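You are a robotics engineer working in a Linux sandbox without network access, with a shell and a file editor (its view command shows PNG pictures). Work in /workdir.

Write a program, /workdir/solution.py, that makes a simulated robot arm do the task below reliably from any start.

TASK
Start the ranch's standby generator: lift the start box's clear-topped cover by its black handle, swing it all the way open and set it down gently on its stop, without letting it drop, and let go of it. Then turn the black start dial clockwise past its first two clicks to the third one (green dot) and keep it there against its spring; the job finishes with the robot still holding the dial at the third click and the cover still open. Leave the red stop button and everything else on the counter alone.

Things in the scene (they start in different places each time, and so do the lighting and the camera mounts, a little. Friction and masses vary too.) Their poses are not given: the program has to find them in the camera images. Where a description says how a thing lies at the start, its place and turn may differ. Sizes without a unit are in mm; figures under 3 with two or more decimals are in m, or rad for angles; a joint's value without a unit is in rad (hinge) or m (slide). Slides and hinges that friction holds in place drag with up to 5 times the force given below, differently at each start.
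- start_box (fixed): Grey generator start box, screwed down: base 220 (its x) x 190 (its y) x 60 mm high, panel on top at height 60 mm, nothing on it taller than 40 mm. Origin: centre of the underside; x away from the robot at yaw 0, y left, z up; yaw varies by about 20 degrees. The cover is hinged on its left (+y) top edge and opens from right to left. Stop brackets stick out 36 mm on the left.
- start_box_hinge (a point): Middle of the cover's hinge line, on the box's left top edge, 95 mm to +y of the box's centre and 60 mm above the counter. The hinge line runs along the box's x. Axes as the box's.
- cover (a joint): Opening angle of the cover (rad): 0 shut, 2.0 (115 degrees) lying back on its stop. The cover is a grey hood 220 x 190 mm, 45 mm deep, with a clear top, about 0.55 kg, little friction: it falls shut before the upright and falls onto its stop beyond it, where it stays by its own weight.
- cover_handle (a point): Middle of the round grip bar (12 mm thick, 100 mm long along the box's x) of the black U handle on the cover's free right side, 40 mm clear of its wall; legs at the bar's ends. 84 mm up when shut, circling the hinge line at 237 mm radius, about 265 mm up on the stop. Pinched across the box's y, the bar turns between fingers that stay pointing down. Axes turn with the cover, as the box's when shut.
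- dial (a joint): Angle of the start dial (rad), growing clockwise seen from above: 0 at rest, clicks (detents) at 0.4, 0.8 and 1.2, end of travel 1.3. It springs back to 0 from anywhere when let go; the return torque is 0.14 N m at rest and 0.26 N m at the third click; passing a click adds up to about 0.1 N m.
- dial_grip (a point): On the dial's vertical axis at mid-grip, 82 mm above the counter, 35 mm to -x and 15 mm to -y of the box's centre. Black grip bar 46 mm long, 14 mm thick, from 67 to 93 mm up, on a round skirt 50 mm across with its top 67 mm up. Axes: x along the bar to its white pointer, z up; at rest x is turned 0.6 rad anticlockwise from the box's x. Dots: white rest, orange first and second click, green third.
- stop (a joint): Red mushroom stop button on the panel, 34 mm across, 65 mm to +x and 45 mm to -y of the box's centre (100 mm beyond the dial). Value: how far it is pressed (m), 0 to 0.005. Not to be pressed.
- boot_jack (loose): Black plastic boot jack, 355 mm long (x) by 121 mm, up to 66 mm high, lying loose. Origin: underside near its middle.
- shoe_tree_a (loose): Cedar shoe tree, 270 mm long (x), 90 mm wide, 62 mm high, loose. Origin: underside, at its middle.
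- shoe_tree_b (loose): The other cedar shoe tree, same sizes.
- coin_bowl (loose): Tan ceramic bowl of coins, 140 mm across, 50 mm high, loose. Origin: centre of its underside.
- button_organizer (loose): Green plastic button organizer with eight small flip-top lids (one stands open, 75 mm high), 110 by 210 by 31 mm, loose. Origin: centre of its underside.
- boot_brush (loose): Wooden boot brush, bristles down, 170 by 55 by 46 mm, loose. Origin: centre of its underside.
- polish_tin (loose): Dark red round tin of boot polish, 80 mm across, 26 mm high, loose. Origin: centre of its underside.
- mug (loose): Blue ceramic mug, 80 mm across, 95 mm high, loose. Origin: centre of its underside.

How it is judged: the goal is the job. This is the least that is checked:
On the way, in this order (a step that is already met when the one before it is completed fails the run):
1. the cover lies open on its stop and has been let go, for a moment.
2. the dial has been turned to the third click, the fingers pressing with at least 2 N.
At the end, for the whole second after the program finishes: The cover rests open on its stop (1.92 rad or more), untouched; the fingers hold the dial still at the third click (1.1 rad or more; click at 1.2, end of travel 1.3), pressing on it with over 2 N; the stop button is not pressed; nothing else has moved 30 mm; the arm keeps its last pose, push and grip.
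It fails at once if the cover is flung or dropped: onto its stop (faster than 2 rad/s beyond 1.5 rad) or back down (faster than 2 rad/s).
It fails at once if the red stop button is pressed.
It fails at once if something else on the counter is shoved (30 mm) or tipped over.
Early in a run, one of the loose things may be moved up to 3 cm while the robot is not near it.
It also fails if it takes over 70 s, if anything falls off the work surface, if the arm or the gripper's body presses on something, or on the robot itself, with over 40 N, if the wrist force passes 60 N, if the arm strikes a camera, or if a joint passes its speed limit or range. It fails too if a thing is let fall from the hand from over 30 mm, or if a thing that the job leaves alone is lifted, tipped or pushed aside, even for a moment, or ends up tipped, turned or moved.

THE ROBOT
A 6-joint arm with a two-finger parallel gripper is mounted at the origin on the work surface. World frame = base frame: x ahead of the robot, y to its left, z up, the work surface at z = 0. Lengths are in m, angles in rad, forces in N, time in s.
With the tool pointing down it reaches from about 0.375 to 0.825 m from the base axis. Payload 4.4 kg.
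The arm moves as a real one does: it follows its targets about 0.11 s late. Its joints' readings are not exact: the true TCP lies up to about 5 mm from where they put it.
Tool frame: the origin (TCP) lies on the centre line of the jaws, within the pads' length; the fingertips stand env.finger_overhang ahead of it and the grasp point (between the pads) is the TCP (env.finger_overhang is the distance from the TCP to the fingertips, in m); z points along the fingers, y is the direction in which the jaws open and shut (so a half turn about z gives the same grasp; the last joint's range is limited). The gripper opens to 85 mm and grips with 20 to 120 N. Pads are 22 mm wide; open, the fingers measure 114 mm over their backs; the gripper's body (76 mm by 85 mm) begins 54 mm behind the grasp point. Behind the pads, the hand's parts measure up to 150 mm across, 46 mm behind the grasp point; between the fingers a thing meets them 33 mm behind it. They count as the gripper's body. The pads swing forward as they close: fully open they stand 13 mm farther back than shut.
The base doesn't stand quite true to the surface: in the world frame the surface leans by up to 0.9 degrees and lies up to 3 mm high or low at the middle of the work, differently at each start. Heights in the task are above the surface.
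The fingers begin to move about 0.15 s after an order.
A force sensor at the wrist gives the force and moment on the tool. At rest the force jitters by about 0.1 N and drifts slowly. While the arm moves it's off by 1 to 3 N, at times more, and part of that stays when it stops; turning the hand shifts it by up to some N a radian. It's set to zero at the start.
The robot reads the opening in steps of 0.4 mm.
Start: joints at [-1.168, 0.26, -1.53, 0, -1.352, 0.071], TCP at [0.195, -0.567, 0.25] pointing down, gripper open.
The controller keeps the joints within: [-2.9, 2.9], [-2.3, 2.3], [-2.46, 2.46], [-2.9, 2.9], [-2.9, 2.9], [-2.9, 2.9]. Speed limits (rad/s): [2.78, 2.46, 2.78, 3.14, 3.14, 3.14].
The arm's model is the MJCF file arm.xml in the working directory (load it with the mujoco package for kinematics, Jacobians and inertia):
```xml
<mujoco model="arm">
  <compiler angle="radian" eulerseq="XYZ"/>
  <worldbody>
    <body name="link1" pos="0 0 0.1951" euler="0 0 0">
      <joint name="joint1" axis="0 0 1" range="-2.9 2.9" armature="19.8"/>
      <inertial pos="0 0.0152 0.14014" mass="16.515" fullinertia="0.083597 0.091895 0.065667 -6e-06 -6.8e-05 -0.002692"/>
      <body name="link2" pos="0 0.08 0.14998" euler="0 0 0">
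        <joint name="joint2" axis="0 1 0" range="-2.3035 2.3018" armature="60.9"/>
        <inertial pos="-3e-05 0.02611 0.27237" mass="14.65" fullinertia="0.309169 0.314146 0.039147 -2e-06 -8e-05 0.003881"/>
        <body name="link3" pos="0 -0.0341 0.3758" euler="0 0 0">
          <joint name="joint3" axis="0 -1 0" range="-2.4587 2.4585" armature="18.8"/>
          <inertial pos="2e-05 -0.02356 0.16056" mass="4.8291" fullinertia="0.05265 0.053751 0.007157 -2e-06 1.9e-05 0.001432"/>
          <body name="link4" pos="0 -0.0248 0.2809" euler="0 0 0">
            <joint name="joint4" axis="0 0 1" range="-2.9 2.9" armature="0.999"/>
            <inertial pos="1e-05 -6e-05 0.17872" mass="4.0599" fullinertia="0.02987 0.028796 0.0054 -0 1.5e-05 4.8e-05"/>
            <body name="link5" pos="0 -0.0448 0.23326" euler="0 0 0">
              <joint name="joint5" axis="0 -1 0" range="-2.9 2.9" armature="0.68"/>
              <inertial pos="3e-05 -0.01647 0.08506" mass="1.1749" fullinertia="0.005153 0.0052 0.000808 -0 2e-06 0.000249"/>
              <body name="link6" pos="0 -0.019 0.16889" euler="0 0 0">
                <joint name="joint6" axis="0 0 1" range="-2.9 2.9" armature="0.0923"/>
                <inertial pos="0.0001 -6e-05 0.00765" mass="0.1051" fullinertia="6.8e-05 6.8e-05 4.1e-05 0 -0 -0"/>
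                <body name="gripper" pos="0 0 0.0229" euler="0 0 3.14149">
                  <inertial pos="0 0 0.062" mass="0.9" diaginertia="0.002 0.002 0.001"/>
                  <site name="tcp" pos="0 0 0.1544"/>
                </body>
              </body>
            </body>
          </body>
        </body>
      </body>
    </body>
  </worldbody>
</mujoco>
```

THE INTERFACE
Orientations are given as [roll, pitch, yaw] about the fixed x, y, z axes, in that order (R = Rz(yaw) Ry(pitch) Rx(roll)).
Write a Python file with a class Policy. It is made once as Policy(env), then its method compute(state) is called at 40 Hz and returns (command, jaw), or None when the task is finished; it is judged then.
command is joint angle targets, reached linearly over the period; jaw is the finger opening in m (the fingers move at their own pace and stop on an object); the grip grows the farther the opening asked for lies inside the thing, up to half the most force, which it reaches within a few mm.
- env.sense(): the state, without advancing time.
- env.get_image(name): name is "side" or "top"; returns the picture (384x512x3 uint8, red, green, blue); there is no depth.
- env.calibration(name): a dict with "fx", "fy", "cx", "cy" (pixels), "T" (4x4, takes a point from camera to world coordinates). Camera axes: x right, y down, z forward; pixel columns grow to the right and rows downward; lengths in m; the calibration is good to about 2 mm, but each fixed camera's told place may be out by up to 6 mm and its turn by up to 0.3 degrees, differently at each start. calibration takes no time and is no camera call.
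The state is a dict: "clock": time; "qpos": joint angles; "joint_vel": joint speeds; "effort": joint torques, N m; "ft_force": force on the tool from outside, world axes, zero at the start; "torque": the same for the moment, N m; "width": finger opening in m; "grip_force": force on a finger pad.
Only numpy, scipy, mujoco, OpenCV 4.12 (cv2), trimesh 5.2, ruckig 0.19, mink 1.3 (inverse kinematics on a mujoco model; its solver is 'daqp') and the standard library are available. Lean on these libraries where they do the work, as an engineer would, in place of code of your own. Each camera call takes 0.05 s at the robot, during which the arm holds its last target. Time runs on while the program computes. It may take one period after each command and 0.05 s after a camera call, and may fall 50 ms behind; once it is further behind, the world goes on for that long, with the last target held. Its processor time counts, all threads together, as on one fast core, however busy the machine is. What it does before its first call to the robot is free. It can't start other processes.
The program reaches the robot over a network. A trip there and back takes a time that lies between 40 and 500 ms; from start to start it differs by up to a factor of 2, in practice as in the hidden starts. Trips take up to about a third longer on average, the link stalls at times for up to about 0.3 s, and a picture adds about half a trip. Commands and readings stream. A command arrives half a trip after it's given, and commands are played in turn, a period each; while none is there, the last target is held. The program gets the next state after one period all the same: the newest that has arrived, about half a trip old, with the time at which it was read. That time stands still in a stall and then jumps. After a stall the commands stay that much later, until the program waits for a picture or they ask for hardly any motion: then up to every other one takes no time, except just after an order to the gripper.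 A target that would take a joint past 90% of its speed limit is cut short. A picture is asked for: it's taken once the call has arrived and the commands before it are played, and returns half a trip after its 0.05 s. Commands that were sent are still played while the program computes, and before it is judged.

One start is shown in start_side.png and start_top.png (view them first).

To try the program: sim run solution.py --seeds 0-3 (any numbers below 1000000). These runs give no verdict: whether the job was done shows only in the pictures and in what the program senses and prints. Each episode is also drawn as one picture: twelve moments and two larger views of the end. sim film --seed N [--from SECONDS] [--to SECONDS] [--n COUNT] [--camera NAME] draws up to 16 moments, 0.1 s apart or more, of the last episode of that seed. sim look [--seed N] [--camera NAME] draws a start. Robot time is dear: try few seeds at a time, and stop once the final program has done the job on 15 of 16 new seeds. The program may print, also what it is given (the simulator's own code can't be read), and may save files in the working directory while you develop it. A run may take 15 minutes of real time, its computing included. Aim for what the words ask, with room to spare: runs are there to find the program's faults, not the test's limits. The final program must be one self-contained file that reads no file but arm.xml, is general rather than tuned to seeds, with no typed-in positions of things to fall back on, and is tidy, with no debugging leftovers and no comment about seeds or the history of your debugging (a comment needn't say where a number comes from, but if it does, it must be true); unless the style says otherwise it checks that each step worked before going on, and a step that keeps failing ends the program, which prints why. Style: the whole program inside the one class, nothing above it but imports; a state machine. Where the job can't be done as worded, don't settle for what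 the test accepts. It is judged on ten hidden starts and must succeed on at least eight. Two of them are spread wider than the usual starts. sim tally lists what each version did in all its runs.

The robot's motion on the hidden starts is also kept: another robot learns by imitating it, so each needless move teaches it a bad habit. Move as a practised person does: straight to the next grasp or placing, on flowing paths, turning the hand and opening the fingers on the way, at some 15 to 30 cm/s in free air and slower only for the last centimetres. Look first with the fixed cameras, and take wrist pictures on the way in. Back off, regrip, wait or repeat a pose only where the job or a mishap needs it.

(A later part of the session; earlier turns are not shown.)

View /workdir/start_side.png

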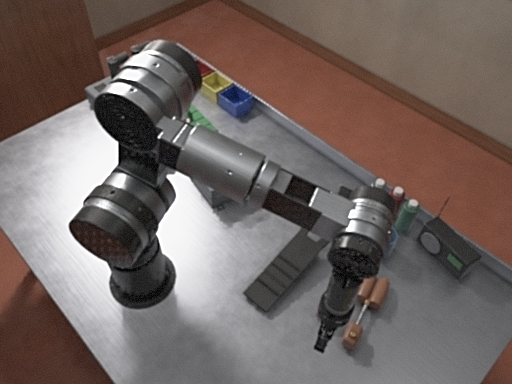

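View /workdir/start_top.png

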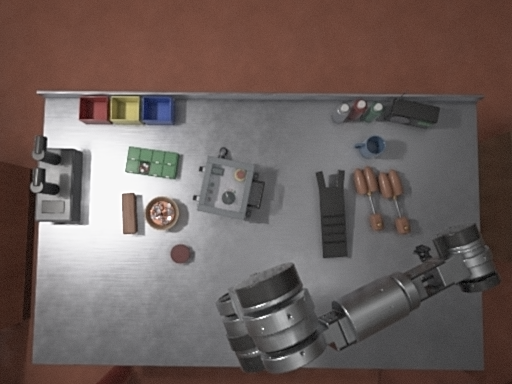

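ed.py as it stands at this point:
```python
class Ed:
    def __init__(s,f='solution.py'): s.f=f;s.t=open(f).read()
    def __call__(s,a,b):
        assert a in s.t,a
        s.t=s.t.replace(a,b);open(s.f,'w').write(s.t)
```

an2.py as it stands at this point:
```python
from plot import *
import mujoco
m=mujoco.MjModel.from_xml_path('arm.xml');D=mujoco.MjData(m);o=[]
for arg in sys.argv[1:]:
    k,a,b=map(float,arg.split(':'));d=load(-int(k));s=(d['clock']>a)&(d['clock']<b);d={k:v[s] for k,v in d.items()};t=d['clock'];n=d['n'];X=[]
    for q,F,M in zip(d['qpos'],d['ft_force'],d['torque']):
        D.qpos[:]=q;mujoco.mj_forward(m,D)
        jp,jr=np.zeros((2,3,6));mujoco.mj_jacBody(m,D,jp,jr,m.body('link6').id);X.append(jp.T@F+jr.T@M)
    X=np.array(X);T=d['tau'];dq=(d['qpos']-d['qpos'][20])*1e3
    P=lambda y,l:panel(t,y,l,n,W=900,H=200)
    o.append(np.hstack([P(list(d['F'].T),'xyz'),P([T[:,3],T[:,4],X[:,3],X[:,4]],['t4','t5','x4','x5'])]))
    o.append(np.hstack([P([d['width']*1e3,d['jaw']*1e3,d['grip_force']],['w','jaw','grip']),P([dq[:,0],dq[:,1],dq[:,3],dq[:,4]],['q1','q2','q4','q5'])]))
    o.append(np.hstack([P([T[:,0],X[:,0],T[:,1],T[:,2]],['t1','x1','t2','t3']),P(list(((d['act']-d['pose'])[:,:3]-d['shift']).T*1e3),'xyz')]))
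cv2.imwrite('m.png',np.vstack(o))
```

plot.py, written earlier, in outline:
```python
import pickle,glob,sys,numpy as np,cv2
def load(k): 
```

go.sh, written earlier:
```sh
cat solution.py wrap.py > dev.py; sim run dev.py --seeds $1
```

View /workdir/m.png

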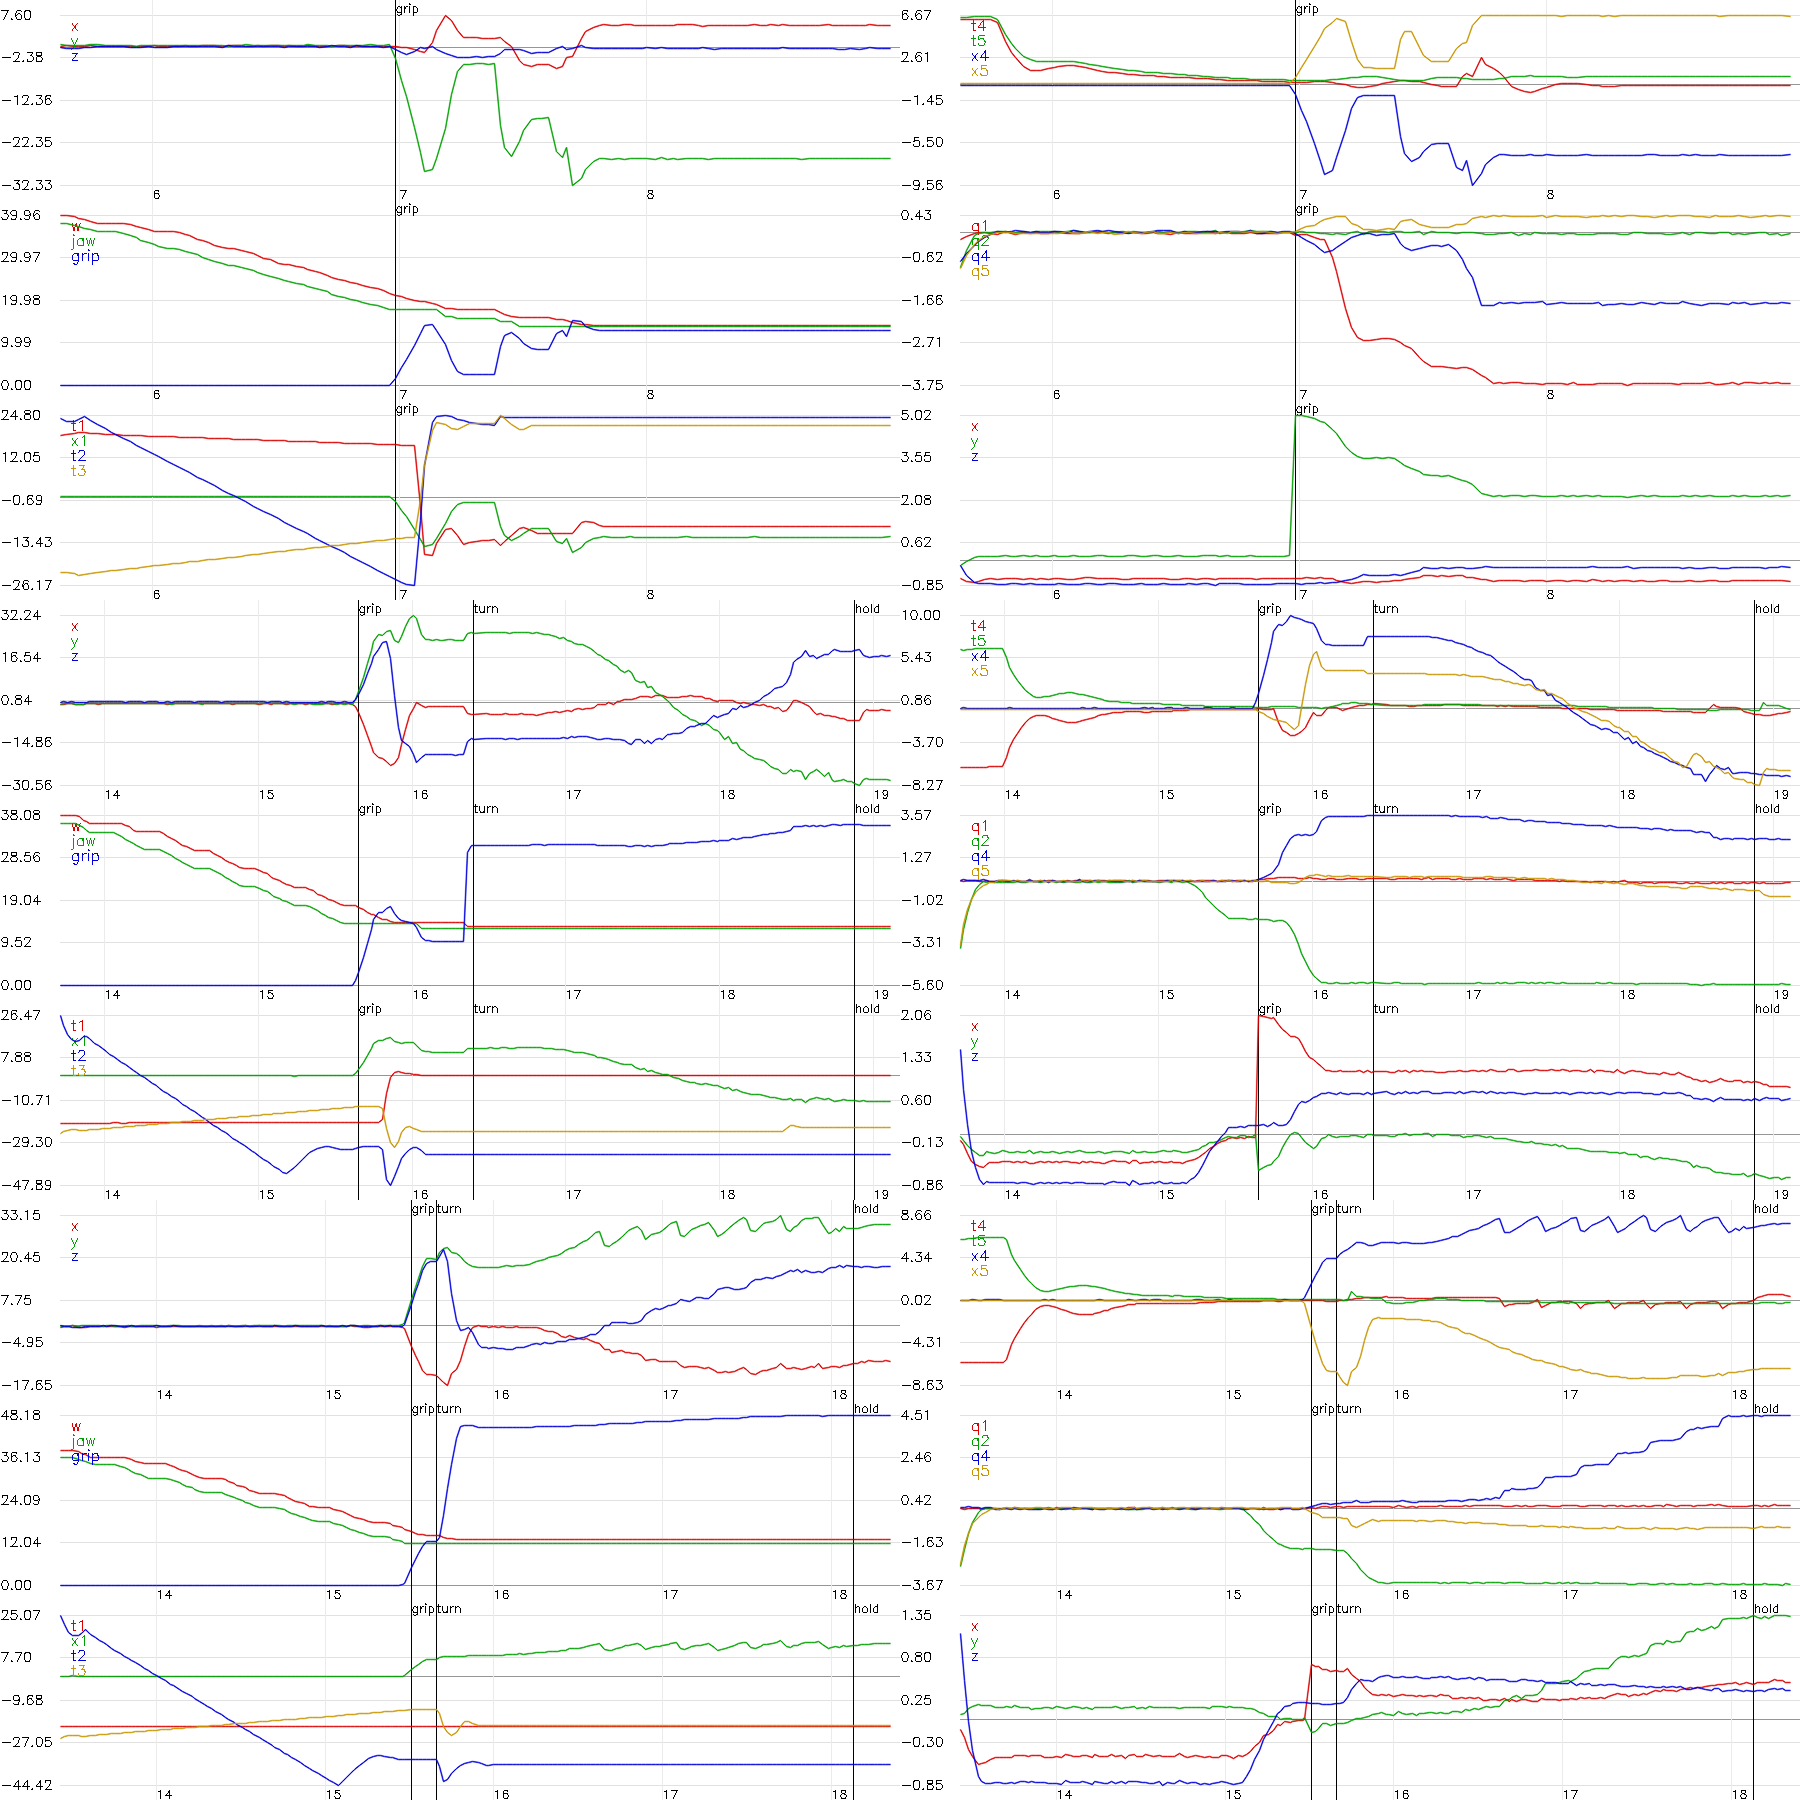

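```bash
cd /workdir; python - <<'E'
from ed import Ed
R=Ed()
R('''            # Slack wrist: its targets follow its readings, and its motors are unloaded.
            unload = 0.6 * self.motor_torques() / self.SERVO_STIFFNESS
            self.trim[self.WRIST] = np.clip(self.sensed["qpos"] - unload - joints, -0.04, 0.04)[self.WRIST]
''','''            # Slack wrist: its targets follow its readings, and its motors help any outside
            # load against the friction, too weakly to move the joints on their own.
            limit = 0.7 * self.JOINT_FRICTION
            wanted = np.clip(1.1 * self.outside_torques(), -limit, limit)
            nudge = (wanted + 0.6 * (wanted - self.motor_torques())) / self.SERVO_STIFFNESS
            self.trim[self.WRIST] = np.clip(self.sensed["qpos"] + nudge - joints, -0.04, 0.04)[self.WRIST]
''')
R('''    def update_trim(''','''    def outside_torques(self):
        """The load on the hand, as torques at the joints."""
        linear, angular = np.zeros((2, 3, 6))
        mujoco.mj_jacBody(self.model, self.arm_as_read.data, linear, angular, self.model.body("link6").id)
        return linear.T @ self.box_turn @ self.force + angular.T @ self.box_turn @ self.moment

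    def update_trim(''')
R('''        elif width < grasp["thick"] - 0.002 or self.ticks > 400:''','''        elif self.lasts(width < grasp["thick"], 12) or self.ticks > 400:''')
R('''            self.slack |= not self.path and np.abs(self.sensed["joint_vel"]).max() < 0.01
            self.jaw = min(self.jaw, max(self.jaw - self.CLOSING_SPEED * self.DT, width - self.lead()))
''','''            self.slack |= not self.path and self.at_rest()
            self.close_to(max(self.jaw - self.CLOSING_SPEED * self.DT, width - self.lead()))
''')
R('''        if abs(push) < 22.0:
            self.jaw = min(self.jaw, max(first_touch - self.LEAD_STIFF, grasp["hold"]))
''','''        if abs(push) < 35.0:
            self.close_to(first_touch - self.LEAD_STIFF)
''')
R('''grasp["force"] and abs(push) < 25.0)
        if not self.lasts(held, 3):''','''grasp["force"] and self.ticks > 10 and self.at_rest())
        if not self.lasts(held, 2):''')
R('''    def lead(self):''','''    def at_rest(self):
        return np.abs(self.sensed["joint_vel"]).max() < 0.01

    def close_to(self, opening):
        self.jaw = min(self.jaw, max(opening, self.GRASPS[self.thing]["hold"]))

    def lead(self):''')
E
sh go.sh 0-3 | grep -v "look->\|drawn"; python an2.py 1:5.6:12 2:13.7:19.5 4:13.4:19
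```

View /workdir/m.png

```text
seed 0: ran (20.2 s, 0.18 s of it while the program computed)
  peaks (forces smoothed over 0.04 s; joint_speed as a share of its limit): {'wrist_N': 38.53, 'joint_speed': 0.32}
  printed:
    3.93 reach->feel shift [0. 0. 0.] F [-0.8 -0.1 -0.5] Mz 0.01 w 40.0 g 0.0
    5.56 feel->grip shift [ 0.  -5.3  0. ] F [-2.4 -8.7 -2.4] Mz 0.09 w 21.9 g 4.4
    6.33 grip->swing shift [ 0.  -5.3  0. ] F [-1.4  2.6 -0.3] Mz 0.03 w 11.7 g 6.8
    9.63 swing->set_down shift [ 0.  -6.   2.2] F [ 4.2  8.7 18.8] Mz -0.15 w 11.7 g 10.1
    10.51 set_down->reach shift [ 0.  -5.4  0. ] F [-0.2 -0.4  0.3] Mz 0.00 w 31.3 g 0.0
    13.46 reach->feel shift [ 0.  -5.4  0. ] F [-0.8 -0.3  0.6] Mz 0.00 w 38.1 g 0.0
    15.61 feel->grip shift [-2.1 -4.8  0. ] F [-2.4  1.7  1.3] Mz 0.00 w 17.3 g 1.4
    16.08 grip->turn shift [-2.1 -4.8  0. ] F [  0.9   6.6 -10.5] Mz 0.08 w 13.2 g 28.4
    18.56 turn->hold shift [-2.1 -4.8  0. ] F [ -3.5 -13.6  -2.4] Mz 0.30 w 13.2 g 32.5
    The cover is open and the dial is held at its third click.
    peaks {'look': 0, 'reach': 3, 'feel': 9, 'grip': 40, 'swing': 21, 'set_down': 19, 'turn': 20, 'hold': 15}
    box [0.523 0.076 0.   ] -0.341
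seed 1: ran (21.48 s, 0.08 s of it while the program computed)
  peaks (forces smoothed over 0.04 s; joint_speed as a share of its limit): {'wrist_N': 41.97, 'joint_speed': 0.39}
  printed:
    Trying again: a finger bumps on the way to the handle
    3.83 reach->dodge shift [  0.  -10.5   0. ] F [ 0.3 -4.9  3.7] Mz -0.00 w 40.0 g 2.5
    4.28 dodge->reach shift [  0.  -10.5   0. ] F [ 0.4  0.7 -0.4] Mz 0.02 w 40.0 g 0.0
    5.42 reach->feel shift [  0.  -10.5   0. ] F [ 0.2  0.1 -0.3] Mz 0.01 w 40.0 g 0.0
    6.98 feel->grip shift [  0.  -15.4   0. ] F [ 0.1 -2.6 -0.5] Mz -0.01 w 21.1 g 1.5
    7.93 grip->swing shift [  0.  -15.4   0. ] F [  1.9 -14.2  -1.3] Mz -0.13 w 12.4 g 7.2
    11.23 swing->set_down shift [  0.  -16.5   0. ] F [10.   2.3  2.4] Mz -0.35 w 11.7 g 9.7
    12.08 set_down->reach shift [  0.  -14.4   0. ] F [ 0.7  0.4 -0.6] Mz 0.01 w 33.2 g 0.0
    15.03 reach->feel shift [  0.  -14.4   0. ] F [0.  0.  0.1] Mz 0.01 w 38.1 g 0.0
    17.08 feel->grip shift [  0.7 -14.6   0. ] F [ 2.8 -3.9  0.9] Mz -0.04 w 15.1 g 2.6
    17.41 grip->turn shift [  0.7 -14.6   0. ] F [ 3.9  2.4 11.7] Mz -0.31 w 13.2 g 31.4
    19.88 turn->hold shift [  0.7 -14.6   0. ] F [ 2.1 16.1 38.4] Mz 0.31 w 13.2 g 34.6
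    The cover is open and the dial is held at its third click.
    peaks {'look': 0, 'reach': 6, 'dodge': 20, 'feel': 5, 'grip': 29, 'swing': 18, 'set_down': 11, 'turn': 42, 'hold': 42}
    box [0.467 0.171 0.   ] 0.461
seed 2: ran (19.77 s, 0.15 s of it while the program computed)
  peaks (forces smoothed over 0.04 s; joint_speed as a share of its limit): {'wrist_N': 27.17, 'joint_speed': 0.35}
  printed:
    3.58 reach->feel shift [0. 0. 0.] F [ 0.1 -0.   0.2] Mz 0.00 w 40.0 g 0.0
    4.88 feel->grip shift [ 0.  -7.5  0. ] F [-0.1 -6.6 -0.1] Mz -0.01 w 26.0 g 3.1
    5.71 grip->swing shift [ 0.  -7.5  0. ] F [ 0.2  0.6 11.3] Mz -0.04 w 11.7 g 7.9
    9.01 swing->set_down shift [ 0.  -8.3  1. ] F [7.3 1.5 2.3] Mz -0.26 w 11.7 g 8.1
    9.85 set_down->reach shift [ 0.  -7.8  0. ] F [0. 0. 0.] Mz 0.00 w 31.7 g 0.0
    12.80 reach->feel shift [ 0.  -7.8  0. ] F [-0.   0.7  0.3] Mz -0.00 w 38.1 g 0.0
    14.61 feel->grip shift [-5.8 -6.1  0. ] F [-1.4  2.   1.6] Mz -0.02 w 23.0 g 1.1
    15.63 grip->turn shift [-5.8 -6.1  0. ] F [  6.2 -14.4  11.4] Mz -0.07 w 13.2 g 28.1
    18.11 turn->hold shift [-5.8 -6.1  0. ] F [5.  3.6 6.6] Mz 0.27 w 13.2 g 29.7
    The cover is open and the dial is held at its third click.
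    peaks {'look': 0, 'reach': 3, 'feel': 7, 'grip': 29, 'swing': 18, 'set_down': 10, 'turn': 20, 'hold': 10}
    box [ 0.56  -0.052  0.   ] -0.288
seed 3: ran (20.07 s, 0.14 s of it while the program computed)
  peaks (forces smoothed over 0.04 s; joint_speed as a share of its limit): {'wrist_N': 30.02, 'joint_speed': 0.38}
  printed:
    3.81 reach->feel shift [0. 0. 0.] F [0.4 0.3 0.1] Mz -0.00 w 40.0 g 0.0
    5.83 feel->grip shift [0.  1.9 0. ] F [-0.4  5.5  3. ] Mz -0.00 w 15.1 g 2.9
    6.12 grip->swing shift [0.  1.9 0. ] F [-8.9  4.6 -0.9] Mz 0.45 w 11.7 g 8.0
    9.43 swing->set_down shift [ 0.   3.  -0.2] F [6.4 1.1 0.7] Mz -0.26 w 11.7 g 8.5
    10.35 set_down->reach shift [0.  1.9 0. ] F [-0.5  0.1 -0.5] Mz -0.00 w 32.8 g 0.0
    13.30 reach->feel shift [0.  1.9 0. ] F [-0.9 -0.4 -0.2] Mz 0.00 w 38.1 g 0.0
    15.60 feel->grip shift [-1.   2.2  0. ] F [-1.3  1.9  0.5] Mz -0.02 w 15.5 g 1.1
    15.97 grip->turn shift [-1.   2.2  0. ] F [  4.6   3.3 -11.7] Mz -0.19 w 13.2 g 28.6
    18.45 turn->hold shift [-1.   2.2  0. ] F [-2.8 14.3  2.2] Mz 0.29 w 13.2 g 30.7
    The cover is open and the dial is held at its third click.
    peaks {'look': 0, 'reach': 3, 'feel': 6, 'grip': 35, 'swing': 18, 'set_down': 9, 'turn': 19, 'hold': 15}
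    box [ 0.563 -0.054  0.   ] 0.242
4 run
```

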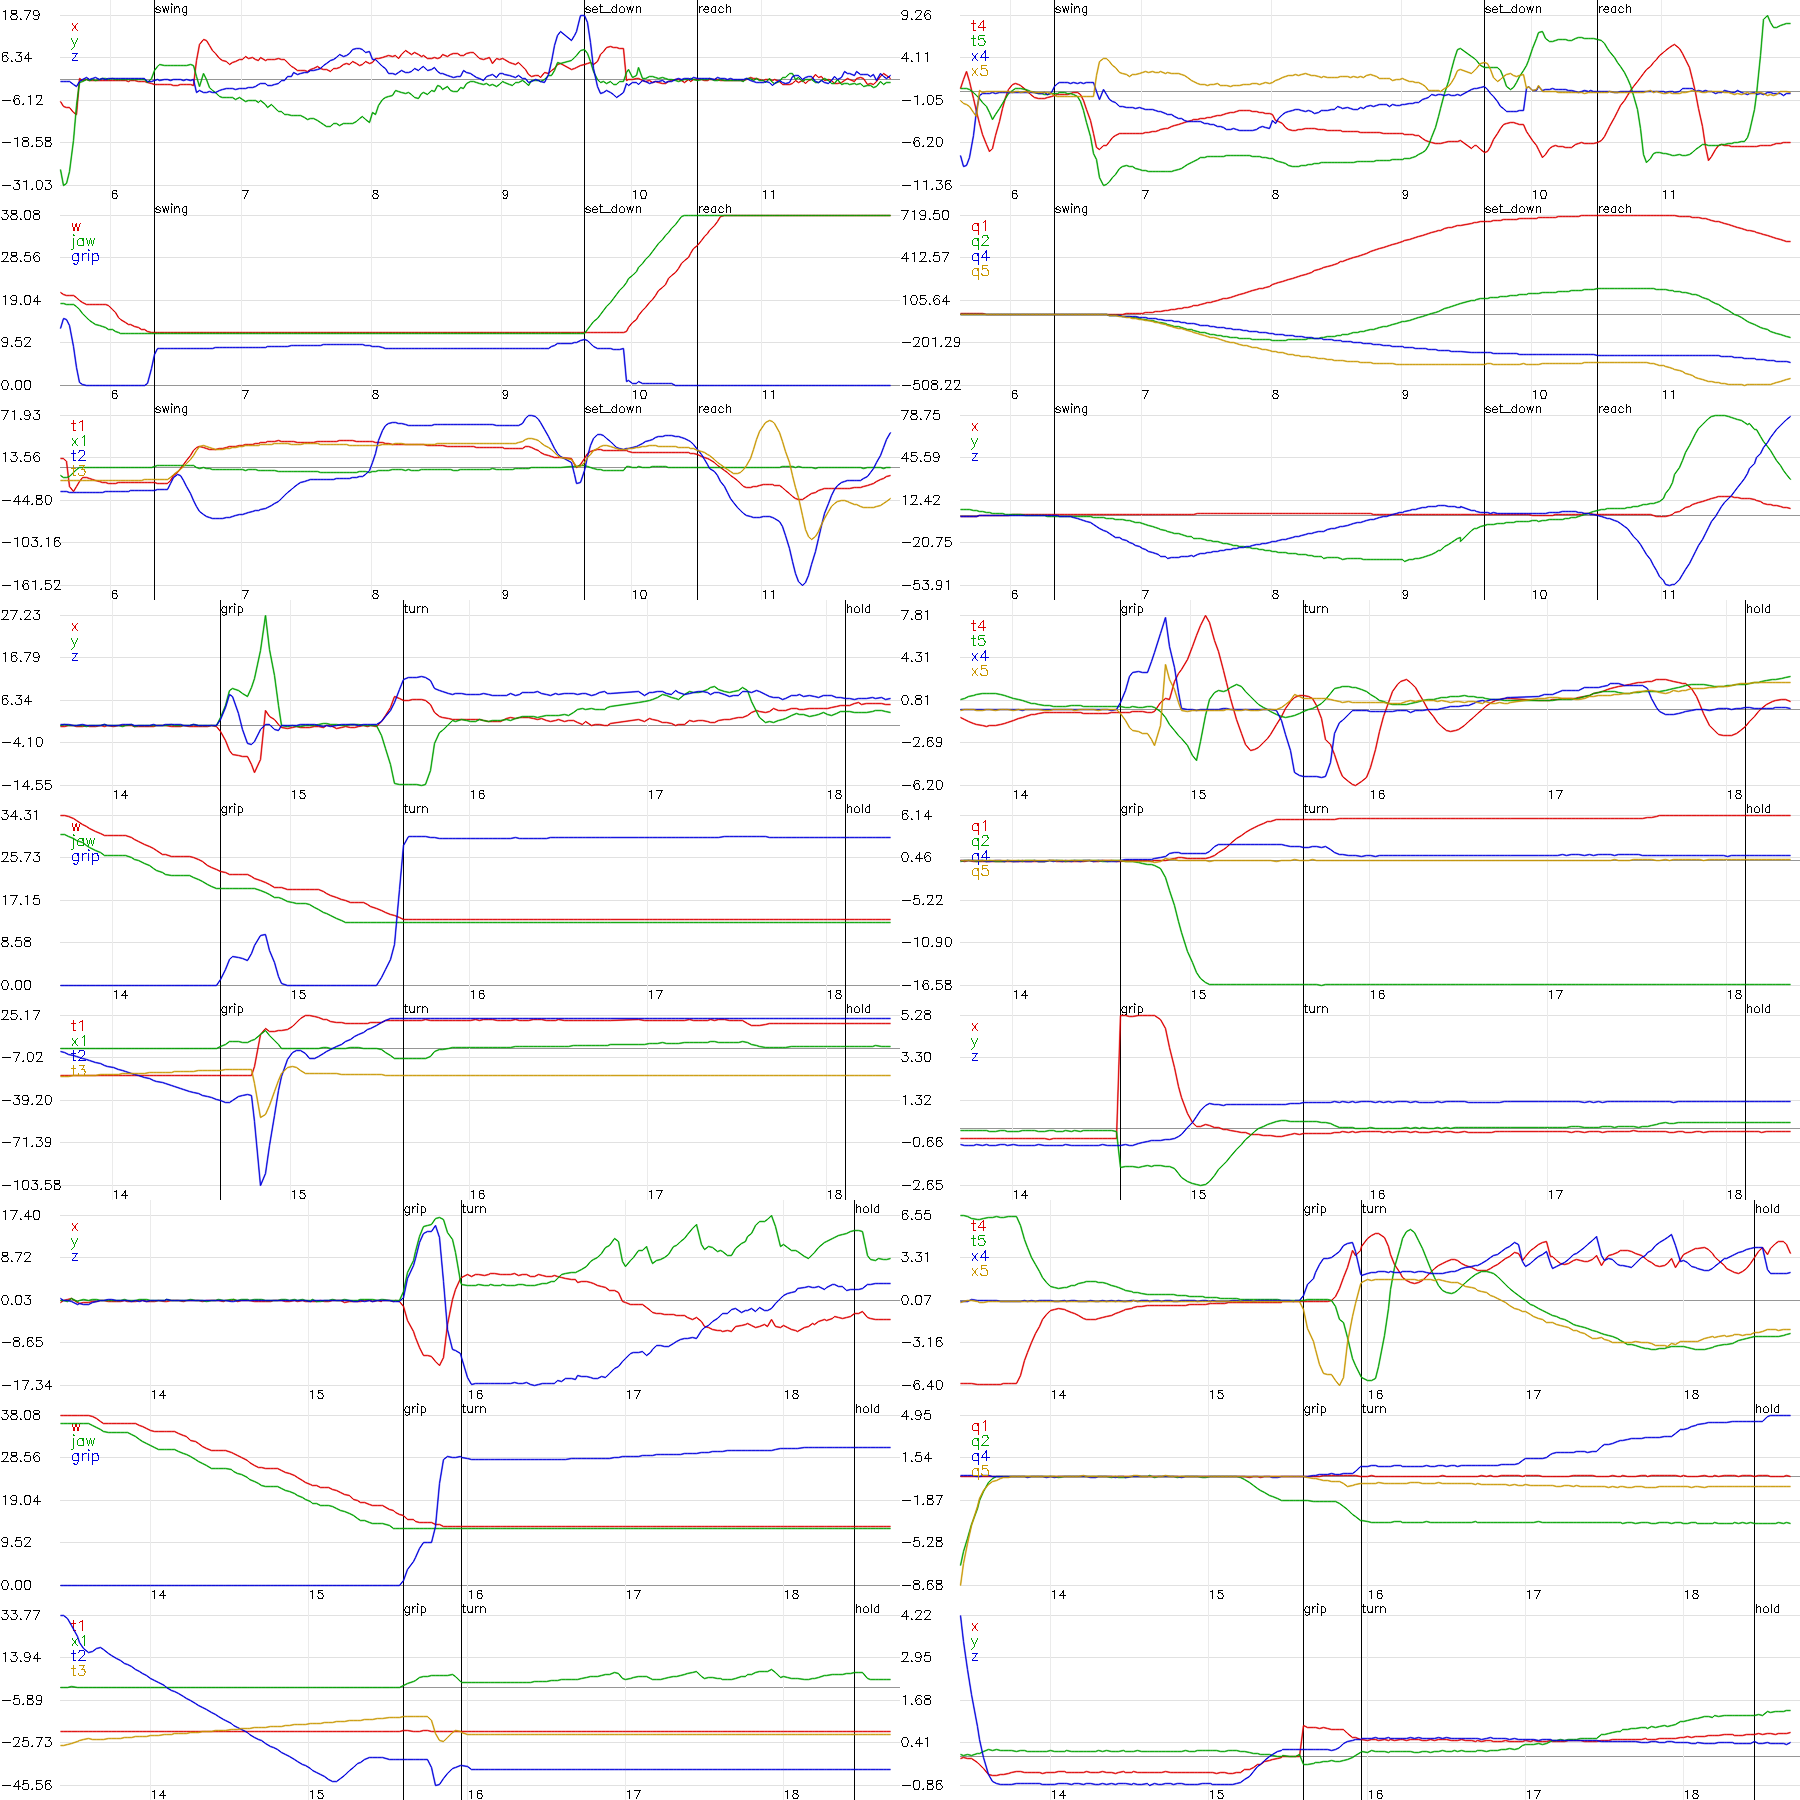

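```bash
cd /workdir; python - <<'E'
from ed import Ed
R=Ed()
R('gap=0.038, hold=0.0126, force=12.0','gap=0.034, hold=0.0131, force=8.0')
R('LEAD_SLACK = 0.004 ','LEAD_SLACK = 0.0033')
E
sh go.sh 4-11 | grep -v "look->\|drawn\|printed\|reach->feel\|The cover is"; cat > an3.py <<'E'
from plot import *
N=int(sys.argv[1]);o=[]
for k in range(-N,0):
    d=load(k);n=d['n']
    if 'hold' not in n: continue
    ii=np.nonzero((n=='turn')|(n=='hold'))[0];a=.6-d['act'][ii,3]
    i2=np.nonzero(n=='set_down')[0];i2=np.arange(i2[0],i2[-1]+8);s0=d['shift'][i2[-1]]
    y=d['act'][i2,1]-s0[1]+np.maximum(d['width'][i2]-.012,0)/2;z=d['act'][i2,2]
    th=np.arcsin((y-.095)/.2372)+np.pi/2-.101;g=d['grip_force'][i2];last=np.nonzero(g>.1)[0][-1]
    print(k,'box-lead-pad angle at last load %.3f rate %.2f, final %.3f; dial %.3f'%(th[last],(th[last]-th[last-4])/(d['clock'][i2][last]-d['clock'][i2][last-4]),th[len(th)-8],a[-1]))
    o.append(np.hstack([panel(a*10+1e-6*np.arange(len(a)),[d['M'][ii,2]],['Mz'],n[ii],W=1000,H=200),panel(th[:-6]*100,[np.minimum(g[:-6],3)],['grip'],n[i2][:-6],W=800,H=200)]))
cv2.imwrite('m.png',np.vstack(o))
E
python an3.py 8
```

View /workdir/m.png

```text
seed 4: ran (22.48 s, 0.09 s of it while the program computed)
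  peaks (forces smoothed over 0.04 s; joint_speed as a share of its limit): {'wrist_N': 31.45, 'joint_speed': 0.32}
    7.12 feel->grip shift [0.  1.2 0. ] F [0.1 3.3 1.2] Mz -0.01 w 13.9 g 1.8
    7.47 grip->swing shift [0.  1.2 0. ] F [-0.6 20.9 13.6] Mz 0.01 w 12.1 g 11.9
    10.78 swing->set_down shift [0.  0.5 0.3] F [-3.2  0.1 -0.7] Mz 0.08 w 11.7 g 8.1
    11.78 set_down->reach shift [0.  0.9 0. ] F [ 0.4  0.1 -0.4] Mz -0.00 w 31.3 g 0.0
    17.32 feel->grip shift [ 3.5 -0.2  0. ] F [ 1.8 -2.   1.1] Mz -0.01 w 19.6 g 1.2
    18.20 grip->turn shift [ 3.5 -0.2  0. ] F [-17.8   6.1  19.4] Mz -0.05 w 13.6 g 21.7
    20.67 turn->hold shift [ 3.5 -0.2  0. ] F [-3.1 22.9  2.7] Mz 0.27 w 13.6 g 21.0
    peaks {'look': 0, 'reach': 4, 'feel': 4, 'grip': 33, 'swing': 25, 'set_down': 10, 'turn': 32, 'hold': 24}
    box [ 0.54  -0.054  0.   ] -0.611
seed 5: ran (21.21 s, 0.1 s of it while the program computed)
  peaks (forces smoothed over 0.04 s; joint_speed as a share of its limit): {'wrist_N': 33.62, 'joint_speed': 0.35}
    6.57 feel->grip shift [ 0.  -2.7  0. ] F [-0.2 -6.9 -1.2] Mz 0.02 w 17.3 g 3.2
    7.20 grip->swing shift [ 0.  -2.7  0. ] F [  5.6 -24.   -0.7] Mz -0.28 w 12.8 g 11.4
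    10.50 swing->set_down shift [ 0.  -1.5  0.5] F [-5.6  7.1 16.2] Mz 0.08 w 11.7 g 9.6
    11.38 set_down->reach shift [ 0.  -1.8  0. ] F [-0.1  0.  -0.4] Mz 0.01 w 31.3 g 0.0
    16.52 feel->grip shift [ 1.9 -2.4  0. ] F [ 2.3 -4.5  1.7] Mz -0.00 w 17.0 g 2.3
    17.10 grip->turn shift [ 1.9 -2.4  0. ] F [1.2 0.4 4.9] Mz -0.03 w 13.6 g 18.8
    19.57 turn->hold shift [ 1.9 -2.4  0. ] F [ 1.8 15.8  2. ] Mz 0.31 w 13.6 g 21.3
    peaks {'look': 0, 'reach': 3, 'feel': 7, 'grip': 30, 'swing': 24, 'set_down': 19, 'turn': 35, 'hold': 18}
    box [0.514 0.127 0.   ] 0.012
seed 6: ran (24.02 s, 0.08 s of it while the program computed)
  peaks (forces smoothed over 0.04 s; joint_speed as a share of its limit): {'wrist_N': 35.98, 'joint_speed': 0.32}
    8.43 feel->grip shift [0.  0.7 0. ] F [-0.7  4.5  1.9] Mz -0.02 w 12.8 g 2.4
    8.72 grip->swing shift [0.  0.7 0. ] F [-1.  13.8  6.2] Mz -0.04 w 12.1 g 7.6
    12.03 swing->set_down shift [0.  0.2 0.3] F [8.9 1.6 3.1] Mz -0.38 w 11.7 g 9.0
    13.05 set_down->reach shift [0.  0.3 0. ] F [ 0.3 -0.1 -0.4] Mz -0.00 w 30.9 g 0.0
    19.35 feel->grip shift [-0.3  0.4  0. ] F [-2.5  2.3  1.3] Mz -0.04 w 14.3 g 1.7
    19.65 grip->turn shift [-0.3  0.4  0. ] F [-6.1  5.3  7.3] Mz -0.26 w 13.6 g 18.1
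    22.12 turn->hold shift [-0.3  0.4  0. ] F [ 0.3 20.6 28.6] Mz 0.25 w 13.6 g 23.5
    peaks {'look': 0, 'reach': 3, 'feel': 5, 'grip': 15, 'swing': 22, 'set_down': 11, 'turn': 36, 'hold': 36}
    box [0.614 0.088 0.   ] -0.264
seed 7: ran (23.84 s, 0.07 s of it while the program computed)
  peaks (forces smoothed over 0.04 s; joint_speed as a share of its limit): {'wrist_N': 26.17, 'joint_speed': 0.3}
    7.87 feel->grip shift [0.  0.2 0. ] F [-0.3 -0.   0.5] Mz -0.02 w 12.1 g 2.3
    8.17 grip->swing shift [0.  0.2 0. ] F [-0.5 -0.4  1.2] Mz -0.01 w 11.7 g 8.3
    11.37 swing->set_down shift [ 0.   0.2 -0. ] F [3.5 1.4 1.9] Mz -0.16 w 11.7 g 7.9
    12.54 set_down->reach shift [0.  0.2 0. ] F [-0.2 -0.3 -0.3] Mz 0.01 w 31.3 g 0.0
    19.14 feel->grip shift [0.5 0.  0. ] F [-2.2  1.7  2. ] Mz -0.03 w 13.9 g 7.3
    19.44 grip->turn shift [0.5 0.  0. ] F [-3.1  1.9  5.1] Mz -0.06 w 13.6 g 17.1
    21.92 turn->hold shift [0.5 0.  0. ] F [ 3.4 17.1 16.1] Mz 0.23 w 13.6 g 23.6
    peaks {'look': 0, 'reach': 4, 'feel': 3, 'grip': 7, 'swing': 15, 'set_down': 25, 'turn': 26, 'hold': 24}
    box [0.578 0.135 0.   ] -0.404
seed 8: ran (23.32 s, 0.12 s of it while the program computed)
  peaks (forces smoothed over 0.04 s; joint_speed as a share of its limit): {'wrist_N': 30.02, 'joint_speed': 0.35}
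    7.97 feel->grip shift [ 0.  -1.3  0. ] F [ 0.6 -2.2 -0.4] Mz -0.01 w 14.7 g 1.3
    8.28 grip->swing shift [ 0.  -1.3  0. ] F [  2.6 -24.8  -0.9] Mz -0.10 w 12.8 g 12.0
    11.57 swing->set_down shift [ 0.   2.8 -1.6] F [-8.8  4.3 10.6] Mz 0.24 w 11.7 g 8.6
    12.57 set_down->reach shift [ 0.  -0.3  0. ] F [ 0.5  0.1 -0.2] Mz -0.01 w 30.9 g 0.0
    18.75 feel->grip shift [ 0.3 -0.4  0. ] F [ 3.7 -5.   1.9] Mz 0.01 w 14.3 g 3.1
    19.05 grip->turn shift [ 0.3 -0.4  0. ] F [  5.9 -10.1   5.5] Mz 0.01 w 13.6 g 15.7
    21.52 turn->hold shift [ 0.3 -0.4  0. ] F [ 6.8 15.5  9.6] Mz 0.21 w 13.6 g 20.5
    peaks {'look': 0, 'reach': 3, 'feel': 7, 'grip': 29, 'swing': 31, 'set_down': 20, 'turn': 19, 'hold': 20}
    box [0.574 0.042 0.   ] 0.04
seed 9: ran (19.63 s, 0.06 s of it while the program computed)
  peaks (forces smoothed over 0.04 s; joint_speed as a share of its limit): {'wrist_N': 28.32, 'joint_speed': 0.4}
    5.80 feel->grip shift [ 0.  -3.2  0. ] F [ 0.  -3.2 -0.7] Mz -0.02 w 18.5 g 1.7
    6.50 grip->swing shift [ 0.  -3.2  0. ] F [  2.4 -15.8  -0.5] Mz -0.17 w 12.4 g 7.8
    9.80 swing->set_down shift [ 0.  -3.5 -0.7] F [ 8.3 -0.2 -0.8] Mz -0.28 w 11.7 g 8.9
    10.65 set_down->reach shift [ 0.  -2.3  0. ] F [-0.1 -0.  -1. ] Mz 0.00 w 32.0 g 0.0
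    15.00 feel->grip shift [-4.7 -0.9  0. ] F [-2.2  3.2  2.5] Mz -0.04 w 20.7 g 1.8
    15.55 grip->turn shift [-4.7 -0.9  0. ] F [-3.   3.7  7.2] Mz -0.22 w 13.6 g 19.0
    18.03 turn->hold shift [-4.7 -0.9  0. ] F [  2.4 -10.9 -11.9] Mz 0.29 w 13.6 g 18.3
    peaks {'look': 0, 'reach': 3, 'feel': 5, 'grip': 31, 'swing': 20, 'set_down': 9, 'turn': 18, 'hold': 17}
    box [0.498 0.005 0.   ] 0.29
seed 10: ran (21.17 s, 0.1 s of it while the program computed)
  peaks (forces smoothed over 0.04 s; joint_speed as a share of its limit): {'wrist_N': 32.71, 'joint_speed': 0.35}
    6.14 feel->grip shift [ 0.  -4.2  0. ] F [-1.5 -6.5 -3. ] Mz 0.06 w 20.0 g 3.4
    7.14 grip->swing shift [ 0.  -4.2  0. ] F [-2.6  9.8 22.8] Mz 0.14 w 11.7 g 9.6
    10.44 swing->set_down shift [ 0.  -6.   0.5] F [7.7 0.4 1.2] Mz -0.21 w 11.7 g 7.9
    11.34 set_down->reach shift [ 0.  -4.6  0. ] F [ 0.1 -0.2  0.6] Mz 0.01 w 31.3 g 0.0
    16.79 feel->grip shift [-0.1 -4.6  0. ] F [-2.2  3.7  2.3] Mz 0.01 w 13.9 g 2.2
    17.09 grip->turn shift [-0.1 -4.6  0. ] F [-4.1  4.4  8.3] Mz 0.00 w 13.6 g 20.3
    19.56 turn->hold shift [-0.1 -4.6  0. ] F [ 2.4 16.9 26.2] Mz 0.30 w 13.6 g 22.9
    peaks {'look': 0, 'reach': 3, 'feel': 7, 'grip': 25, 'swing': 29, 'set_down': 8, 'turn': 34, 'hold': 32}
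    box [ 0.565 -0.045  0.   ] -0.178
seed 11: ran (20.19 s, 0.13 s of it while the program computed)
  peaks (forces smoothed over 0.04 s; joint_speed as a share of its limit): {'wrist_N': 35.71, 'joint_speed': 0.32}
    6.38 feel->grip shift [0.  0.4 0. ] F [-0.   3.2  1.4] Mz -0.02 w 12.4 g 1.8
    6.67 grip->swing shift [0.  0.4 0. ] F [-0.5  2.6  5.3] Mz -0.01 w 11.7 g 8.2
    9.98 swing->set_down shift [ 0.   3.8 -1. ] F [2.2 2.6 5. ] Mz -0.12 w 11.7 g 8.9
    10.82 set_down->reach shift [0.  0.4 0. ] F [-0.1  0.   0.3] Mz -0.00 w 32.4 g 0.0
    15.41 feel->grip shift [ 4.6 -0.9  0. ] F [ 1.6 -2.2  1.3] Mz -0.02 w 21.5 g 1.4
    16.07 grip->turn shift [ 4.6 -0.9  0. ] F [-22.6  15.4  23.6] Mz -0.11 w 13.6 g 20.4
    18.55 turn->hold shift [ 4.6 -0.9  0. ] F [-1.1 17.5 25.8] Mz 0.33 w 13.6 g 21.7
    peaks {'look': 0, 'reach': 4, 'feel': 3, 'grip': 36, 'swing': 20, 'set_down': 6, 'turn': 36, 'hold': 31}
    box [0.581 0.062 0.   ] -0.331
8 run
-8 box-lead-pad angle at last load 2.005 rate 0.25, final 2.027; dial 1.218
-7 box-lead-pad angle at last load 2.005 rate 0.25, final 2.028; dial 1.218
-6 box-lead-pad angle at last load 1.988 rate 0.25, final 2.025; dial 1.219
-5 box-lead-pad angle at last load 1.989 rate 0.22, final 2.024; dial 1.215
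-4 box-lead-pad angle at last load 1.998 rate 0.25, final 2.026; dial 1.214
-3 box-lead-pad angle at last load 1.999 rate 0.24, final 2.009; dial 1.213
-2 box-lead-pad angle at last load 1.995 rate 0.27, final 2.031; dial 1.217
-1 box-lead-pad angle at last load 2.005 rate 0.25, final 2.040; dial 1.224
```

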